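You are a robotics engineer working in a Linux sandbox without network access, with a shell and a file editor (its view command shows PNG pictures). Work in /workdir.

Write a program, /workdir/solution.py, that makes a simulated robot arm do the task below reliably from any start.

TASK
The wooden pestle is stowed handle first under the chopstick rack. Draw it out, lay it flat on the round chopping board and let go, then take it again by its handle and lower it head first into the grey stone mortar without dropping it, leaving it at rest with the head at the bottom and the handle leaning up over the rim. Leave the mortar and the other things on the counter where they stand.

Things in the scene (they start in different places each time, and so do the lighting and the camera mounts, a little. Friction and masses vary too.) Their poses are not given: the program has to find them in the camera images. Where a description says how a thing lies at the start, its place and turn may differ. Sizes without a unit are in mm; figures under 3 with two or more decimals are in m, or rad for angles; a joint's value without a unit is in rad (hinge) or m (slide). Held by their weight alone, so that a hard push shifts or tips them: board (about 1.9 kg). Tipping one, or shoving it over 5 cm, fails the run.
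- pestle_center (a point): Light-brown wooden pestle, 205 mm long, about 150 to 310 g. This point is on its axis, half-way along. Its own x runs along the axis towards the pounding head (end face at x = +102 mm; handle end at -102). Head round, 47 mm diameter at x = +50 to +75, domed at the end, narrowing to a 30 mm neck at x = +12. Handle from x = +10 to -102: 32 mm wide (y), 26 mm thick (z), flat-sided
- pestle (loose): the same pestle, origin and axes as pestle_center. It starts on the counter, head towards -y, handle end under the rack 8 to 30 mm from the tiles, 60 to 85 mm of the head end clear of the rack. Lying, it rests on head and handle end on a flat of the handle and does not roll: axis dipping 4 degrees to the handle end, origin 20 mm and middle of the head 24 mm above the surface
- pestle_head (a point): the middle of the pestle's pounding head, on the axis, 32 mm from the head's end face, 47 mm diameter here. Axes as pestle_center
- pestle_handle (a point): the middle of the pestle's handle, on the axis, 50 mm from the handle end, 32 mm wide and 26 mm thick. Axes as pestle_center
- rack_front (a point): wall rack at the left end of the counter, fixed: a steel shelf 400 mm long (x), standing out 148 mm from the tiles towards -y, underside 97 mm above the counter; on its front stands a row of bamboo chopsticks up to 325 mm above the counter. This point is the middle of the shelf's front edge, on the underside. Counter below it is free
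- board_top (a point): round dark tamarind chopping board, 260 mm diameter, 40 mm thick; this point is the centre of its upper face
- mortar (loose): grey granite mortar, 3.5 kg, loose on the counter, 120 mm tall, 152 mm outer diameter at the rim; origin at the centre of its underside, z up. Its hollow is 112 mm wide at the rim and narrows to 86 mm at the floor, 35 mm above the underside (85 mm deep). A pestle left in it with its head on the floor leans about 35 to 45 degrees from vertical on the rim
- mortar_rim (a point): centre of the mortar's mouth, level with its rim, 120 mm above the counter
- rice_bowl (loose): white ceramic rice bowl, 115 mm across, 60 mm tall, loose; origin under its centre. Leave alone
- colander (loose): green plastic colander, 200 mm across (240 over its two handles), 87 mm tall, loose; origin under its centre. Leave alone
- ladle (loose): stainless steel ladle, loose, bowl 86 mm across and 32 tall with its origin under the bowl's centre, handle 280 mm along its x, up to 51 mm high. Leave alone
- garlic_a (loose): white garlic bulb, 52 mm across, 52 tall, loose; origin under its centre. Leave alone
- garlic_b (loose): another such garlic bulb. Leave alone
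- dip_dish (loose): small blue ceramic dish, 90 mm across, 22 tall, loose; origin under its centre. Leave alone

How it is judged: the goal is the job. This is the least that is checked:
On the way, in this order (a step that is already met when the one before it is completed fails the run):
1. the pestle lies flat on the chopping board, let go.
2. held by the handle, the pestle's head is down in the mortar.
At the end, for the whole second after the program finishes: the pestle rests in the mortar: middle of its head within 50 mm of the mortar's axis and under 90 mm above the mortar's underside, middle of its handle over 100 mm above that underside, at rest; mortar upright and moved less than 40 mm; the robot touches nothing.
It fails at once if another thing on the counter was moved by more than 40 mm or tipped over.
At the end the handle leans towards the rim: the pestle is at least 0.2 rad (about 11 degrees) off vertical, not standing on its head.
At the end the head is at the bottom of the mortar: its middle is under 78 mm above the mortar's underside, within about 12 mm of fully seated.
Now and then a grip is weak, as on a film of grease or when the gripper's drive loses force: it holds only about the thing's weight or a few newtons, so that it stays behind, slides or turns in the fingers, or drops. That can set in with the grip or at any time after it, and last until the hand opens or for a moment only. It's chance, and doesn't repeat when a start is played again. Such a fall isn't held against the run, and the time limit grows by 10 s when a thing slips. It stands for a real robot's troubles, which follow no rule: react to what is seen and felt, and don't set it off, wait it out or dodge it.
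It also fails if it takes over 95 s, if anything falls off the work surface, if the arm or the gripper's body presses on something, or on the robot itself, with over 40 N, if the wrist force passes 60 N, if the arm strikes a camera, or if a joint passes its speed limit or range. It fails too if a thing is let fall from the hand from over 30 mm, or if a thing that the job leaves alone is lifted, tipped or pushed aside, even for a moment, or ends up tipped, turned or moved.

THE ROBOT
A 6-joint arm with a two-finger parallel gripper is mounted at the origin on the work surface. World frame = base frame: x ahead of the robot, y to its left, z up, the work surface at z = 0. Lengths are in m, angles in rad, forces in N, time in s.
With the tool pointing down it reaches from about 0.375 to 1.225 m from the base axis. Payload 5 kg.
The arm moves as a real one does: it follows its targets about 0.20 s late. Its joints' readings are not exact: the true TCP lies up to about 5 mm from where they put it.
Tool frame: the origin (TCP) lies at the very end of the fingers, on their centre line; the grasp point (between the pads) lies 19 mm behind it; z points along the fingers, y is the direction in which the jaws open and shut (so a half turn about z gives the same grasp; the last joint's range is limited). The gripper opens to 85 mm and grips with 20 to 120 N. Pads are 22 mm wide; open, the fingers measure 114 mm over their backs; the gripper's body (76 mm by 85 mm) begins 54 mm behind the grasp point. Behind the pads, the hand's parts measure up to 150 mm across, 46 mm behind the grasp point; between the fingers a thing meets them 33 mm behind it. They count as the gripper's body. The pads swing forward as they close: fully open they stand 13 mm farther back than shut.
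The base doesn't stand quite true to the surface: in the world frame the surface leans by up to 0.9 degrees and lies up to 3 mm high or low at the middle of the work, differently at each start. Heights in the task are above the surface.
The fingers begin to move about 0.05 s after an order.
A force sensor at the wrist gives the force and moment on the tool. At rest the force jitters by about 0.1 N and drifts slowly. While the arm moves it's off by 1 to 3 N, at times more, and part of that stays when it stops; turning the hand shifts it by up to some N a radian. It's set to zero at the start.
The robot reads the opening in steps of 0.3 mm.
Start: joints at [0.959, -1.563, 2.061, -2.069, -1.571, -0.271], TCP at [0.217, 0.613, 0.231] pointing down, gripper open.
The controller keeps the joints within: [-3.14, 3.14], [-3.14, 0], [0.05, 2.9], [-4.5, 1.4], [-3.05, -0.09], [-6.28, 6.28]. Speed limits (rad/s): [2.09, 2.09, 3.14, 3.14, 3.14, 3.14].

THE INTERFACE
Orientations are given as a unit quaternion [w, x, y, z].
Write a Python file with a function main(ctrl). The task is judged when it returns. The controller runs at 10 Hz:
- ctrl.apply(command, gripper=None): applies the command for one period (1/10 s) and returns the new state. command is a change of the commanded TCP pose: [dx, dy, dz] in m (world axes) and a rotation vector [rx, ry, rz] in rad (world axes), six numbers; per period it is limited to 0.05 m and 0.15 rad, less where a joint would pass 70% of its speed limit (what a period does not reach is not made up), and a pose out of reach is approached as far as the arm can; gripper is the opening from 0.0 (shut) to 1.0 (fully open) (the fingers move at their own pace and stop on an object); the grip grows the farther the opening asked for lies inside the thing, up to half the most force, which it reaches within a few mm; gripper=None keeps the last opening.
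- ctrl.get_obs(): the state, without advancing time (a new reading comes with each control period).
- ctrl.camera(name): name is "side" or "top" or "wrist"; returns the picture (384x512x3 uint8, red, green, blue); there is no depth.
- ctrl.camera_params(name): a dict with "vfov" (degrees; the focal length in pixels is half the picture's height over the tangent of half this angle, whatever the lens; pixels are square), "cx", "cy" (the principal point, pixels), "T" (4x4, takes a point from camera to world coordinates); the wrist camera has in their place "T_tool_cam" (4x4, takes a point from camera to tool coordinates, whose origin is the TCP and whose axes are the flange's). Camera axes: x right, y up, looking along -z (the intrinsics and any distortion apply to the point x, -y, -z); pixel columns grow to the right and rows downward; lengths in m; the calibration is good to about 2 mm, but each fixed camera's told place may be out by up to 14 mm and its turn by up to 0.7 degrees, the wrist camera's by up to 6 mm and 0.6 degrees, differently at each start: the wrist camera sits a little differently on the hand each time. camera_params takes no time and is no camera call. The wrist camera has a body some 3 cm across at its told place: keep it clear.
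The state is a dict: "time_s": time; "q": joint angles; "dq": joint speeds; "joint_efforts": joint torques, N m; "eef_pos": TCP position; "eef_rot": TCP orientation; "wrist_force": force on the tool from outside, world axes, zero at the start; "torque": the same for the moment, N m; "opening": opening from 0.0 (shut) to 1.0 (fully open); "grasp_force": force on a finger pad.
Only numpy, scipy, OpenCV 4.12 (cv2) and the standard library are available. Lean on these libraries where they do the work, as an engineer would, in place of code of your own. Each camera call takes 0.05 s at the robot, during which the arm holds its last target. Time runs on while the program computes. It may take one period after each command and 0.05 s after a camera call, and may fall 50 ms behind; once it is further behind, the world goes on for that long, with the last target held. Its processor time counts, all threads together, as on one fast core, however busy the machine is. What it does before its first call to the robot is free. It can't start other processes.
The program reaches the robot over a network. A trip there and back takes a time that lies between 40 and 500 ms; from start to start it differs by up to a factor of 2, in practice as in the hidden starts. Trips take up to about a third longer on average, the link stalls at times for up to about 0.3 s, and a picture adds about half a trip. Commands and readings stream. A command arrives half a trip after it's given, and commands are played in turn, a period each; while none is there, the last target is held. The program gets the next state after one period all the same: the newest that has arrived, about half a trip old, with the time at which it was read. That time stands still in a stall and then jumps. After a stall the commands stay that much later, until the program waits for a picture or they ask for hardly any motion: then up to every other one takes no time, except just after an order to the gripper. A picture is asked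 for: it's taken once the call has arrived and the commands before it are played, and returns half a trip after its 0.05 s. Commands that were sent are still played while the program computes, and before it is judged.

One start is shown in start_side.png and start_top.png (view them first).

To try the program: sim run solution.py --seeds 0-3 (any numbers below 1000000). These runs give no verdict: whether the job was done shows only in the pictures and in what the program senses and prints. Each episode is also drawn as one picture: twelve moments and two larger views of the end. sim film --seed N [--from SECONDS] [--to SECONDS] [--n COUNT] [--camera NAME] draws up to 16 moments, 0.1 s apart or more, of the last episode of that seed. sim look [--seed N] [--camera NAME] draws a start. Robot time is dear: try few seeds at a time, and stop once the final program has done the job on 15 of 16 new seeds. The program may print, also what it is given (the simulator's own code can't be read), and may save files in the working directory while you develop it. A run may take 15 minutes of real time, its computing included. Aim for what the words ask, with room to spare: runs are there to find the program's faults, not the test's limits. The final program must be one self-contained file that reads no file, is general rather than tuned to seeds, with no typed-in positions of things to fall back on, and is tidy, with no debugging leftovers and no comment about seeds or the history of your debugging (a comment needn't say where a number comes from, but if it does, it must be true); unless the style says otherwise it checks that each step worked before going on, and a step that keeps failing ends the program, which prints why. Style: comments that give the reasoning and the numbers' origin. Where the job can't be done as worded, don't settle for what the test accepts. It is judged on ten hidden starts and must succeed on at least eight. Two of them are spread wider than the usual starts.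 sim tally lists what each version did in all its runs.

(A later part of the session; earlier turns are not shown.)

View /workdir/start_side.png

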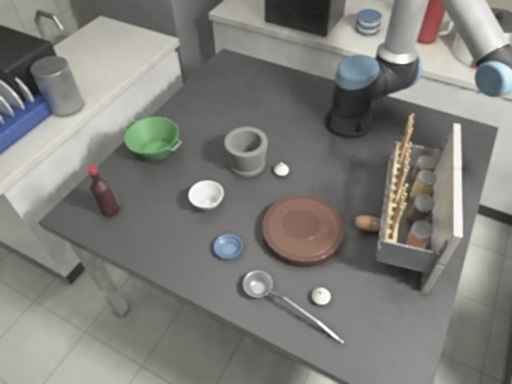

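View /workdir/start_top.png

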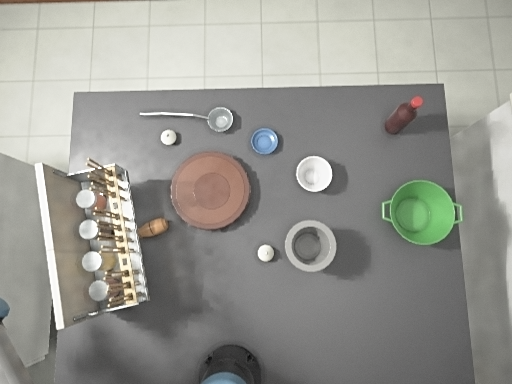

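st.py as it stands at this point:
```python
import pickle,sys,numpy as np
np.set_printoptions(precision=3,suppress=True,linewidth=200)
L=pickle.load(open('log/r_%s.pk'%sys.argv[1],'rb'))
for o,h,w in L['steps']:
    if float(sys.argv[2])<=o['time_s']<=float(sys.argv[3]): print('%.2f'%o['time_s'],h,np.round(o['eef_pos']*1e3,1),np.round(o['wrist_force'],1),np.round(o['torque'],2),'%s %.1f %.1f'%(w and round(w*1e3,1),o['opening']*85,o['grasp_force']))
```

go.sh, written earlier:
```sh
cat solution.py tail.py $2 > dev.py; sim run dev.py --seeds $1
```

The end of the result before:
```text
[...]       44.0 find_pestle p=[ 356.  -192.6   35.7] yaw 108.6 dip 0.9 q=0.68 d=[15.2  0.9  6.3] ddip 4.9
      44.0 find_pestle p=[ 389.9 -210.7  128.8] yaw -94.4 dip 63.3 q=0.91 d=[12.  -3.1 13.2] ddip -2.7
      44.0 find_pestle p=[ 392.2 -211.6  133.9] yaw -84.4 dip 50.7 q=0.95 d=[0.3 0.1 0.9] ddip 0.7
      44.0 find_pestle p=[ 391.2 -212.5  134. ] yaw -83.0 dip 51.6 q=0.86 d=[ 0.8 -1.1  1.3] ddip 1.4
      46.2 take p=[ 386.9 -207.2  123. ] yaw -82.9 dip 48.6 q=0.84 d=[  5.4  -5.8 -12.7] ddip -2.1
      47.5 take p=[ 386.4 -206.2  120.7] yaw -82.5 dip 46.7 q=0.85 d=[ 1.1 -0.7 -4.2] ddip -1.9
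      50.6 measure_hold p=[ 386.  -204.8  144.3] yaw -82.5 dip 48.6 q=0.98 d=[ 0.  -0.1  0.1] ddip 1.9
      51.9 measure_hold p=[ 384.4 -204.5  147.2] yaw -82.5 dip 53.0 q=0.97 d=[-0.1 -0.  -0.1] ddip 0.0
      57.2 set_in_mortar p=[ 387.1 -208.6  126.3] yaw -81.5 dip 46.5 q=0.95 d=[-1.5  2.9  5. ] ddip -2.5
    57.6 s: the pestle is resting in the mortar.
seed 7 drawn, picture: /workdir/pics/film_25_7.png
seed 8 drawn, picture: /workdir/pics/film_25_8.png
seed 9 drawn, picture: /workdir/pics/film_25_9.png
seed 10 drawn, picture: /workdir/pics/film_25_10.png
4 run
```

```bash
cd /workdir; python3 st.py 522_557 32 33 | cut -d']' -f2- | tail -3; cp pics/film_25_10.png m2.png
echo '{"576":["head",1.9,0.4,4],"522":["handle",2.6,99,0.85],"639":["handle",3.7,0.3,4],"463":["head",1.6,99,1.45]}' > plan.json; sh go.sh 8-10 inj.py | grep -v " survey p";  sh go.sh 1 inj.py | grep -v " survey p"
```

View /workdir/m2.png

```text
 [539.  -30.1 294.4] [ 0.6 -0.5 -1.9] [-0.26  0.06 -0.  ] 31.3 31.5 21.7
 [538.8 -31.2 302.3] [ 0.9  0.7 -2.9] [-0.2   0.07  0.  ] 31.3 31.5 21.7
 [538.7 -32.  311.5] [ 1.   0.4 -1.5] [-0.16  0.05  0.01] 31.3 31.5 21.7
seed 8: ran (45.16 s, 0.44 s of it while the program computed)
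  peaks (forces smoothed over 0.04 s; joint_speed as a share of its limit): {'wrist_N': 8.45, 'joint_speed': 0.34}
  printed:
      log 522_557 hue 18.419106
      9.2 take p=[521.6 354.   23.7] yaw -97.8 dip -3.0 q=0.94 d=[-1.5 -0.6  1.9] ddip 1.0
      10.4 take p=[522.2 356.4  20.8] yaw -97.9 dip -2.6 q=0.89 d=[-2.7  0.2 -4.2] ddip 1.4
      15.7 head_is_steady p=[499.9 193.1  93.5] yaw -97.9 dip -17.9 q=0.77 d=[1.3 0.4 0.4] ddip -0.9
      18.2 head_is_steady p=[520.9 -42.9 112.7] yaw -117.9 dip -9.5 q=0.79 d=[2.8 0.6 0.4] ddip -5.5
      24.3 lay_on_board p=[523.  -36.   64.2] yaw -117.5 dip -5.3 q=0.93 d=[-3.6 -0.9  1.4] ddip -1.3
    24.6 s: the pestle is flat on the board.
      25.8 take p=[524.2 -34.6  65.4] yaw -117.8 dip -3.5 q=0.98 d=[-1.7  0.7  1.8] ddip 0.5
      27.1 take p=[523.9 -35.3  63.7] yaw -117.8 dip -3.7 q=0.98 d=[ 0.6  0.1 -1.5] ddip 0.3
      30.2 measure_hold p=[524.7 -34.5  89.7] yaw -117.8 dip -3.9 q=0.97 d=[-1.   0.4  1.2] ddip -0.1
      inject on 32.2917 ['handle', 2.6, 99, 0.85]
    32.6 s: the grip went weak.
      35.6 measure_hold p=[ 527.1 -273.6  297.1] yaw -27.5 dip 53.0 q=0.93 d=[ 0.4  0.1 -0.6] ddip -0.0
      38.0 measure_hold p=[ 526.7 -273.6  146. ] yaw -27.4 dip 52.1 q=0.95 d=[-0.8 -0.  -1. ] ddip -0.9
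      inject off 40.6917
      43.3 set_in_mortar p=[ 531.5 -276.   122.3] yaw -26.6 dip 45.2 q=0.91 d=[0.5 0.8 5.5] ddip -3.8
    43.7 s: the pestle is resting in the mortar.
seed 9: ran (55.17 s, 0.72 s of it while the program computed)
  peaks (forces smoothed over 0.04 s; joint_speed as a share of its limit): {'wrist_N': 21.99, 'joint_speed': 0.34}
  printed:
      log 639_319 hue 18.634348
      9.7 take p=[608.  304.4  17.2] yaw -97.9 dip -4.8 q=0.97 d=[ 0.1 -1.9 -0.7] ddip -0.8
      10.8 take p=[608.4 305.6  15.9] yaw -98.0 dip -4.7 q=0.96 d=[-1.3  0.2 -0.4] ddip -0.7
      15.8 head_is_steady p=[586.6 144.6  90.1] yaw -97.9 dip -19.5 q=0.98 d=[1.8 0.8 0.9] ddip -2.5
      18.1 head_is_steady p=[639.7 -18.5 115.7] yaw -78.0 dip -4.0 q=0.90 d=[-0.3 -0.  -0.1] ddip -0.0
      24.0 lay_on_board p=[640.5 -18.9  62.1] yaw -78.2 dip -5.0 q=1.00 d=[0.2 0.7 1.2] ddip -1.0
    24.3 s: the pestle is flat on the board.
      25.5 take p=[641.2 -17.8  64.3] yaw -78.3 dip -3.9 q=0.99 d=[-0.8  1.   2.3] ddip 0.1
      26.6 take p=[641.1 -17.9  63.7] yaw -78.3 dip -3.5 q=0.98 d=[-0.  -0.1 -0.1] ddip 0.5
      29.7 measure_hold p=[640.7 -13.   73. ] yaw -78.3 dip 4.0 q=0.88 d=[-5.2  0.7 -8.1] ddip 7.5
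    30.0 s: the pestle did not come up with the hand.
      inject on 32.8083 ['handle', 3.7, 0.3, 4]
      inject off 33.1083
      35.5 find_pestle p=[641.9 -19.3  60.7] yaw -77.6 dip -4.4 q=1.00 d=[-4.1  1.3  0.5] ddip -0.4
      35.5 find_pestle p=[642.7 -16.3  73.4] yaw 99.2 dip 14.0 q=0.45 d=[-6.6 -6.6 -8.9] ddip 18.0
      35.5 find_pestle p=[642.  -19.4  60.8] yaw -77.6 dip -4.3 q=0.99 d=[0.1 0.  0.1] ddip 0.1
      35.5 find_pestle p=[642.8 -19.4  60.3] yaw -78.4 dip -4.9 q=0.71 d=[ 0.2  0.8 -0.5] ddip -0.4
      37.2 take p=[643.  -17.1  64. ] yaw -77.7 dip -4.0 q=0.98 d=[-1.7  1.6  3.3] ddip 0.0
      38.4 take p=[643.  -17.6  63.4] yaw -77.8 dip -3.6 q=0.98 d=[ 0.3 -0.1 -0.3] ddip 0.4
      41.4 measure_hold p=[642.8 -15.8  87.4] yaw -77.8 dip -5.0 q=0.94 d=[-1.7  0.3 -2. ] ddip -1.4
      46.2 measure_hold p=[ 295.7 -287.6  256.5] yaw -44.3 dip 53.2 q=0.98 d=[0.7 0.3 0.6] ddip 0.2
      48.2 measure_hold p=[ 293.8 -286.7  150.7] yaw -44.3 dip 52.0 q=0.95 d=[-0.9 -0.1 -1.7] ddip -1.0
      53.4 set_in_mortar p=[ 296.4 -289.6  124.2] yaw -43.7 dip 46.7 q=0.96 d=[1.5 0.1 0.1] ddip -2.3
    53.7 s: the pestle is resting in the mortar.
seed 10: ran (58.58 s, 0.67 s of it while the program computed)
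  peaks (forces smoothed over 0.04 s; joint_speed as a share of its limit): {'wrist_N': 8.21, 'joint_speed': 0.53}
  printed:
      log 463_389 hue 19.361351
      9.3 take p=[494.6 306.1  24.3] yaw -70.4 dip -2.6 q=0.95 d=[-3.6 -1.6  4.2] ddip 1.4
      10.6 take p=[494.8 305.5  23.4] yaw -70.6 dip -2.7 q=0.92 d=[ 0.5 -0.3 -2.3] ddip 1.3
      inject on 14.4417 ['head', 1.6, 99, 1.45]
    15.0 s: the grip went weak.
      inject off 18.95
      21.4 find_pestle p=[509.2 262.4  11.7] yaw -69.5 dip -15.3 q=0.98 d=[-9.7  0.3  4.8] ddip -11.3
      21.4 find_pestle p=[523.4 212.7  68. ] yaw 112.5 dip 27.4 q=0.47 d=[10.8  6.3 11.6] ddip 18.0
      21.4 find_pestle p=[509.3 262.   12.4] yaw -69.4 dip -15.8 q=0.98 d=[ 0.6 -0.   0.6] ddip -0.5
      21.4 find_pestle p=[510.1 260.8  14.6] yaw -69.8 dip -16.8 q=0.78 d=[2.5 0.3 2.4] ddip -1.5
      23.3 take p=[506.7 268.7  21.9] yaw -70.6 dip -3.6 q=0.94 d=[-5.7 -1.4 -2. ] ddip 12.2
      24.5 take p=[506.8 268.8  21.9] yaw -70.7 dip -3.6 q=0.93 d=[-0.1  0.1 -0. ] ddip 0.0
      29.7 head_is_steady p=[547.3 151.4  97.2] yaw -70.7 dip -17.3 q=0.83 d=[ 0.6 -0.5  1. ] ddip -0.3
      32.7 head_is_steady p=[463.3  41.1 114.5] yaw -140.6 dip -4.8 q=0.88 d=[-0.7 -0.1 -0.7] ddip -0.8
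      38.8 lay_on_board p=[463.4  39.9  64.7] yaw -140.3 dip -5.1 q=1.00 d=[0.3 0.7 3.5] ddip -1.1
    39.2 s: the pestle is flat on the board.
      40.4 take p=[463.   39.6  65.3] yaw -140.2 dip -3.3 q=0.99 d=[ 0.6 -0.1  1.3] ddip 0.7
      41.6 take p=[462.2  39.2  64.8] yaw -140.3 dip -2.6 q=0.99 d=[ 0.8 -0.1  0.8] ddip 1.4
      44.8 measure_hold p=[463.   40.3  89.7] yaw -140.4 dip -3.1 q=0.97 d=[-1.3 -0.3 -0.4] ddip -0.5
      49.5 measure_hold p=[ 361.3 -219.2  254.7] yaw -31.3 dip 53.3 q=0.98 d=[0.2 0.4 0.4] ddip 0.3
      51.6 measure_hold p=[ 360.3 -219.2  147.7] yaw -31.3 dip 52.1 q=0.99 d=[-0.9 -0.1 -0.9] ddip -0.9
      56.8 set_in_mortar p=[ 364.  -221.6  125.5] yaw -31.7 dip 49.8 q=0.96 d=[-1.4 -0.4  0.2] ddip 0.8
    57.2 s: the pestle is resting in the mortar.
seed 8 drawn, picture: /workdir/pics/film_28_8.png
seed 9 drawn, picture: /workdir/pics/film_28_9.png
seed 10 drawn, picture: /workdir/pics/film_28_10.png
3 run
seed 1: ran (62.83 s, 0.47 s of it while the program computed)
  peaks (forces smoothed over 0.04 s; joint_speed as a share of its limit): {'wrist_N': 22.94, 'joint_speed': 0.34}
  printed:
      log 577_512 hue 17.43933
      8.5 take p=[511.  319.5  23.5] yaw -65.3 dip -3.6 q=0.92 d=[-0.5  0.7  5.5] ddip 0.4
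      9.6 take p=[510.4 320.8  21. ] yaw -65.4 dip -3.9 q=0.97 d=[-1.6 -0.  -2.6] ddip 0.1
    11.8 s: the grip went weak.
      inject on 13.475 ['head', 1.9, 0.4, 4]
      inject off 13.675
      16.3 find_pestle p=[510.9 316.8  24.6] yaw -64.9 dip -7.9 q=0.78 d=[-8.7  0.4 10.1] ddip -3.9
      16.3 find_pestle p=[552.6 238.6  25.4] yaw 118.7 dip 6.8 q=0.36 d=[24.9 -2.  -3.8] ddip -2.6
      16.3 find_pestle p=[511.1 316.4  25.4] yaw -65.0 dip -8.0 q=0.81 d=[ 0.5 -0.   0.7] ddip -0.1
      16.3 find_pestle p=[510.4 316.4  25.9] yaw -64.4 dip -7.6 q=0.70 d=[ 0.3 -0.6  1.3] ddip 0.4
      18.1 take p=[511.5 317.4  23. ] yaw -65.3 dip -4.8 q=0.97 d=[-1.2  0.4 -5.8] ddip 3.2
      19.2 take p=[510.1 319.9  20.5] yaw -65.4 dip -4.1 q=0.98 d=[-3.1 -0.3 -2.9] ddip 0.7
    22.7 s: the grip went weak.
      28.9 find_pestle p=[525.7 280.9  17.7] yaw -65.4 dip -16.4 q=0.95 d=[-4.2 -0.  13. ] ddip -12.4
      28.9 find_pestle p=[542.8 247.2  50.1] yaw 116.7 dip 25.7 q=0.51 d=[30.  -0.3 -0.1] ddip 16.3
      28.9 find_pestle p=[526.3 279.9  19.2] yaw -65.6 dip -17.4 q=0.98 d=[1.5 0.2 1.1] ddip -1.0
      28.9 find_pestle p=[524.7 278.9  18.5] yaw -64.1 dip -18.1 q=0.80 d=[ 1.5 -1.7  0.3] ddip -1.7
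      30.8 take p=[523.9 285.3  22.4] yaw -65.8 dip -4.3 q=0.87 d=[-6.4 -0.2 -9.3] ddip 13.1
      31.9 take p=[523.  287.1  20.5] yaw -65.7 dip -3.9 q=0.84 d=[-2.1 -0.1 -2.1] ddip 0.4
      36.7 head_is_steady p=[574.2 175.   94.4] yaw -65.7 dip -16.1 q=0.93 d=[-2.2  0.7 -1.4] ddip 0.9
      38.6 head_is_steady p=[576.6  53.7 115.1] yaw -35.8 dip -3.9 q=0.77 d=[-2.2  0.8  0.3] ddip 0.1
      44.5 lay_on_board p=[581.1  49.   61.8] yaw -35.2 dip -4.9 q=0.96 d=[ 4.1 -0.1  1.6] ddip -0.9
    44.9 s: the pestle is flat on the board.
      46.1 take p=[582.6  49.3  63.6] yaw -35.5 dip -2.8 q=0.96 d=[1.3 1.3 2.8] ddip 1.2
      47.2 take p=[583.1  48.6  62.6] yaw -35.5 dip -2.5 q=0.94 d=[ 0.7 -0.3  0.3] ddip 1.5
      50.1 measure_hold p=[581.9  50.1  86.9] yaw -35.5 dip -3.2 q=0.98 d=[-1.7  0.5 -1. ] ddip -0.7
      53.9 measure_hold p=[ 478.9 -230.7  250.7] yaw -25.8 dip 49.9 q=0.86 d=[-0.1  0.  -6.7] ddip -3.0
      55.9 measure_hold p=[ 483.8 -233.2  147.2] yaw -25.7 dip 54.5 q=0.84 d=[0.3 0.  4.2] ddip 1.5
      61.1 set_in_mortar p=[ 482.8 -232.   118. ] yaw -24.9 dip 47.3 q=0.96 d=[ 1.5  1.5 -3. ] ddip -1.7
    61.4 s: the pestle is resting in the mortar.
seed 1 drawn, picture: /workdir/pics/film_29_1.png
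1 run
```

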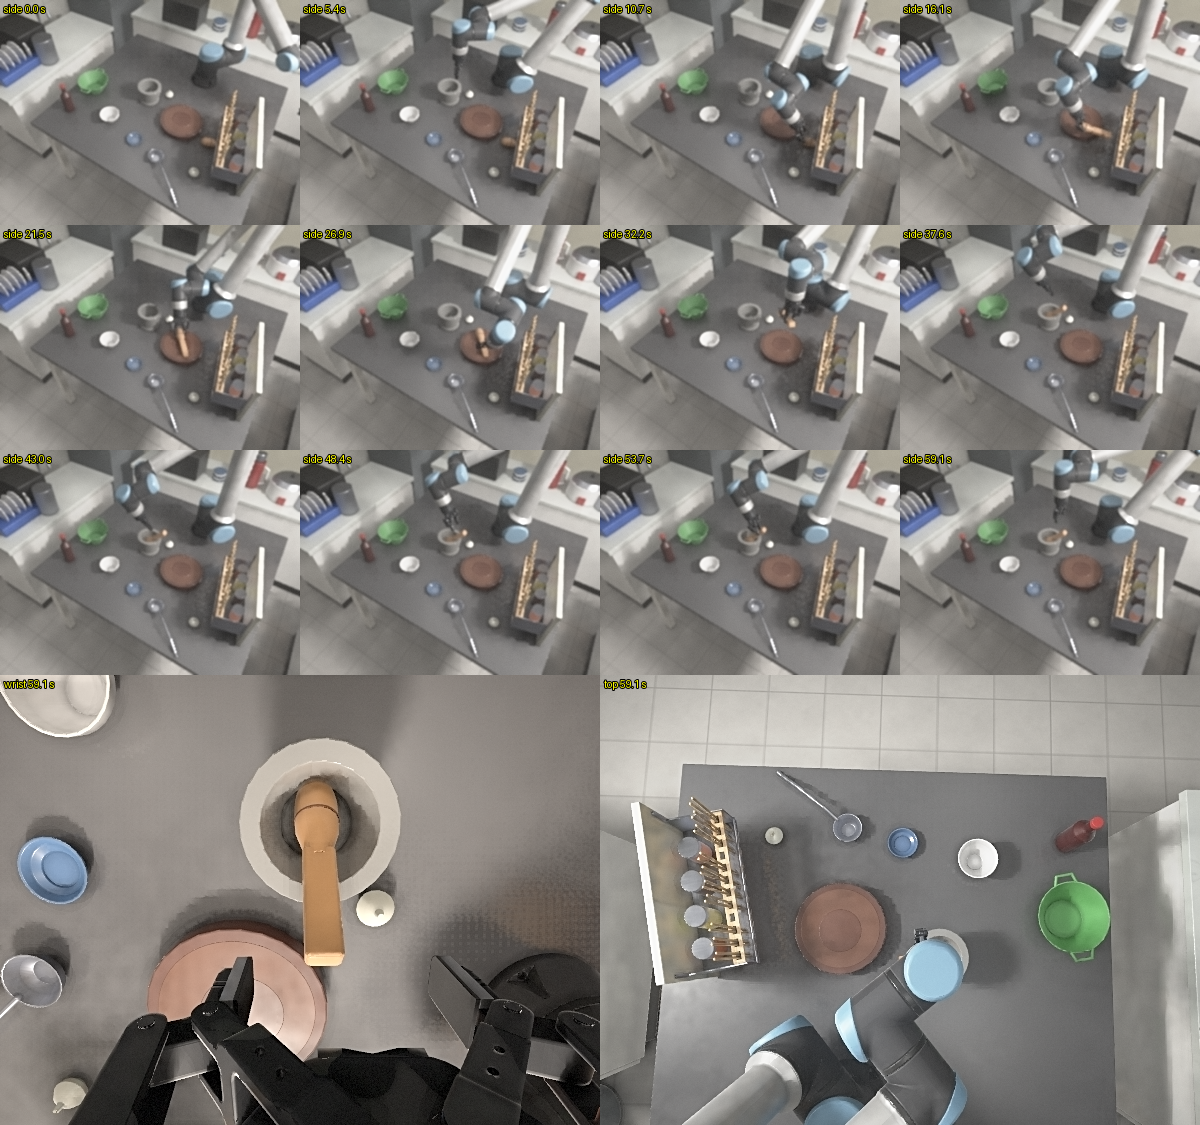

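```bash
cd /workdir; python3 st.py 522_557 33 33.3 | cut -d']' -f2-; echo; python3 st.py 577_512 22 26.5 | cut -c1-200 | awk 'NR%2'; echo;  python3 st.py 639_319 28.5 33.5 | awk 'NR%2'
```

```text
 [532.8 -63.1 290. ] [ 0.6  0.2 -2.3] [-0.5   0.04  0.01] 31.6 31.7 11.4
 [532.1 -66.2 293.9] [ 1.   1.2 -2.1] [-0.43  0.03  0.01] 31.6 31.7 11.4
 [531.8 -67.5 302.3] [ 0.9  1.5 -1.5] [-0.37  0.02  0.01] 31.6 31.7 11.4
 [531.7 -68.4 312.2] [ 0.6  2.2 -1.6] [-0.3   0.02  0.01] 31.6 31.7 11.4

22.04 [ 0.539  0.257  0.041 -1.141  0.471] [535.4 264.5  26. ] [-0.1  0.3 -1.7] [-1.27 -0.57  0.01] None 44.7 61.2
22.24 [ 0.541  0.252  0.049 -1.141  0.431] [537.3 260.2  34.1] [ 0.1  0.6 -1.4] [-1.19 -0.53  0.02] None 44.7 61.2
22.44 [ 0.544  0.246  0.057 -1.141  0.396] [539.3 255.9  42.3] [ 0.1  0.3 -1.2] [-1.11 -0.5   0.01] None 44.7 61.2
22.63 [ 0.552  0.229  0.065 -1.141  0.386] [541.3 251.7  50.1] [-1.1  0.2 -0.5] [-0.85 -0.36  0.  ] None 45.2 33.1
22.84 [ 0.555  0.221  0.068 -1.141  0.386] [545.4 242.7  58.3] [-0.8  1.6 -1. ] [-0.89 -0.39  0.01] None 44.2 61.1
23.04 [ 0.551  0.231  0.064 -1.141  0.386] [553.  226.5  65.3] [-0.2 -0.4 -1.5] [-1.06 -0.48  0.  ] None 44.2 61.2
23.24 [ 0.549  0.236  0.062 -1.141  0.386] [554.1 224.2  66.3] [-0.2 -0.2 -1.2] [-1.   -0.44  0.02] None 44.2 61.2
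23.44 [ 0.549  0.236  0.054 -1.141  0.386] [550.4 231.8  63.7] [-0.6  0.6 -1.9] [-0.92 -0.41  0.01] None 44.2 61.2
23.64 [ 0.549  0.236  0.039 -1.141  0.386] [548.8 235.3  60.9] [-1.   0.5 -1.2] [-0.91 -0.4   0.01] None 44.2 61.1
23.84 [ 0.549  0.236  0.031 -1.141  0.386] [548.8 235.9  51.3] [-0.  -0.9  2.6] [-0.25 -0.2  -0.05] None 44.2 60.8
24.03 [ 0.549  0.236  0.031 -1.141  0.386] [548.8 236.   38.8] [ 0.4 -0.1  2.5] [-0.1  -0.13 -0.05] 44.9 44.2 60.6
24.24 [ 0.549  0.236  0.03  -1.141  0.386] [548.6 236.   32.4] [-0.5 -0.1  0.8] [-0.56 -0.25  0.01] None 45.0 30.7
24.44 [ 0.549  0.236  0.027 -1.141  0.386] [548.6 236.   31.2] [-0.4  0.1  0.7] [-0.54 -0.23  0.02] None 45.0 30.6
24.64 [ 0.549  0.236  0.024 -1.141  0.386] [548.7 236.   29.3] [-0.3  0.   0.4] [-0.56 -0.25  0.03] None 45.0 30.5
24.82 [ 0.549  0.236  0.021 -1.141  0.386] [548.6 236.   26.7] [-0.3  0.3  0.6] [-0.53 -0.28 -0.01] None 45.0 30.4
25.04 [ 0.549  0.236  0.018 -1.141  0.386] [548.7 235.9  23.5] [-0.3 -0.1  0.9] [-0.57 -0.26  0.02] None 45.0 30.2
25.24 [ 0.549  0.236  0.015 -1.141  0.386] [548.6 236.   20.5] [-0.3 -0.   1. ] [-0.54 -0.26 -0.01] None 45.0 30.0
25.44 [ 0.549  0.236  0.013 -1.141  0.386] [548.7 236.   17.5] [-0.5 -0.1  0.9] [-0.54 -0.25 -0.  ] None 45.0 29.9
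25.64 [ 0.549  0.236  0.013 -1.141  0.386] [548.6 235.9  14.8] [-1.1 -1.1  6.2] [-0.27  0.25  0.15] None 45.0 30.3
25.83 [ 0.549  0.236  0.013 -1.141  0.386] [549.2 235.9  14.1] [-1.7 -2.5 14.4] [-0.02  0.82  0.31] None 45.0 30.7
26.04 [ 0.549  0.236  0.013 -1.141  0.386] [549.3 235.9  14. ] [-1.7 -2.6 14.8] [-0.01  0.85  0.32] None 45.0 30.8
26.23 [ 0.549  0.236  0.013 -1.141  0.386] [549.3 235.9  14. ] [-1.7 -2.9 15.2] [-0.01  0.92  0.34] None 45.0 30.8
26.44 [ 0.549  0.236  0.013 -1.141  0.386] [549.4 235.9  14. ] [-1.9 -2.7 15.2] [-0.    0.93  0.35] 45.0 45.0 30.8

28.57 [ 0.631  0.032  0.052 -1.366 -0.471] [630.8  32.   52.5] [-2.7  0.  -0.3] [ 0.9   0.7  -0.24] 0.0 33.2 0.7
28.77 [ 0.631  0.032  0.052 -1.366 -0.471] [631.1  31.9  52.6] [-0.   0.5  3.7] [ 0.55 -0.11  0.15] 0.0 30.5 59.8
28.97 [ 0.631  0.032  0.06  -1.366 -0.471] [631.1  31.9  52.6] [-0.5  0.7  4.3] [0.52 0.16 0.02] None 30.5 59.9
29.17 [ 0.631  0.032  0.074 -1.366 -0.471] [630.7  31.9  53.5] [-0.5 -0.4 -1.7] [ 1.09  0.23 -0.01] None 30.5 59.4
29.37 [ 0.631  0.032  0.077 -1.366 -0.471] [630.7  31.9  62.3] [-0.8 -0.2 -1.5] [ 1.09  0.24 -0.  ] None 30.5 59.4
29.56 [ 0.631  0.032  0.077 -1.366 -0.471] [630.8  31.9  72.8] [-0.6 -1.  -1.5] [1.07 0.22 0.  ] None 30.5 59.3
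30.11 [ 0.631  0.032  0.075 -1.366 -0.471] [630.7  31.9  77.2] [-0.6 -0.2 -1.6] [1.09 0.21 0.01] None 30.5 59.4
30.31 [ 0.631  0.032  0.072 -1.366 -0.471] [630.7  31.9  77. ] [-0.7 -0.1 -1. ] [ 1.07  0.25 -0.02] None 30.5 59.3
30.51 [ 0.631  0.032  0.072 -1.366 -0.471] [630.8  31.9  74.6] [-0.9  0.3 -0.6] [ 0.97  0.21 -0.01] 30.6 30.5 59.3
30.71 [ 0.631  0.032  0.07  -1.366 -0.471] [630.9  31.9  72.4] [-0.8  0.5  2.3] [ 0.44  0.18 -0.07] None 30.5 59.5
30.90 [ 0.631  0.032  0.067 -1.366 -0.471] [631.   31.8  71.8] [-1.2  0.5  3.1] [ 0.27  0.17 -0.09] None 30.7 44.1
31.11 [ 0.631  0.032  0.064 -1.366 -0.471] [631.1  31.8  70.1] [-1.   0.9  4.2] [ 0.07  0.09 -0.05] None 30.7 44.2
31.31 [ 0.631  0.032  0.061 -1.366 -0.471] [631.1  31.8  67.3] [-1.3 -0.2  2.6] [-0.09  0.11 -0.08] None 30.7 44.1
31.49 [ 0.631  0.032  0.058 -1.366 -0.471] [631.1  31.8  64.6] [-1.   0.7  4. ] [ 0.24 -0.01  0.06] None 30.7 44.2
31.71 [ 0.631  0.032  0.055 -1.366 -0.471] [631.1  31.8  61.3] [-1.3 -0.9  2.8] [-0.16  0.1  -0.1 ] None 30.7 44.2
31.91 [ 0.631  0.032  0.054 -1.366 -0.471] [631.2  31.8  58.4] [-1.1 -0.4  4.6] [-0.16  0.1  -0.1 ] None 30.7 44.4
32.11 [ 0.631  0.032  0.054 -1.366 -0.471] [631.2  31.8  55.7] [-0.8  0.   4.6] [-0.29  0.03 -0.06] None 30.7 44.4
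32.30 [ 0.631  0.032  0.054 -1.366 -0.471] [631.8  31.6  55.2] [-4.4  1.8 19.1] [-1.72  0.71 -0.59] None 30.7 46.0
32.48 [ 0.631  0.032  0.054 -1.366 -0.471] [631.9  31.6  55.2] [-5.1  1.9 20.7] [-1.89  0.81 -0.64] None 30.7 46.1
32.71 [ 0.631  0.032  0.054 -1.366 -0.471] [631.9  31.6  55.2] [-4.9  1.8 20.9] [-1.91  0.82 -0.65] None 30.7 46.1
32.90 [ 0.631  0.032  0.054 -1.366 -0.471] [631.9  31.6  55.2] [-5.1  1.8 21.1] [-1.91  0.82 -0.65] 34.5 30.7 46.1
33.11 [ 0.631  0.032  0.054 -1.366 -0.471] [631.6  31.8  54.8] [-0.9 -0.3 -1.2] [ 0.93  0.24 -0.04] 34.5 33.7 0.0
33.31 [ 0.631  0.032  0.054 -1.366 -0.471] [630.8  31.9  53.8] [-0.4 -0.5 -0.4] [ 0.9  0.2 -0. ] 34.7 34.5 0.0
```

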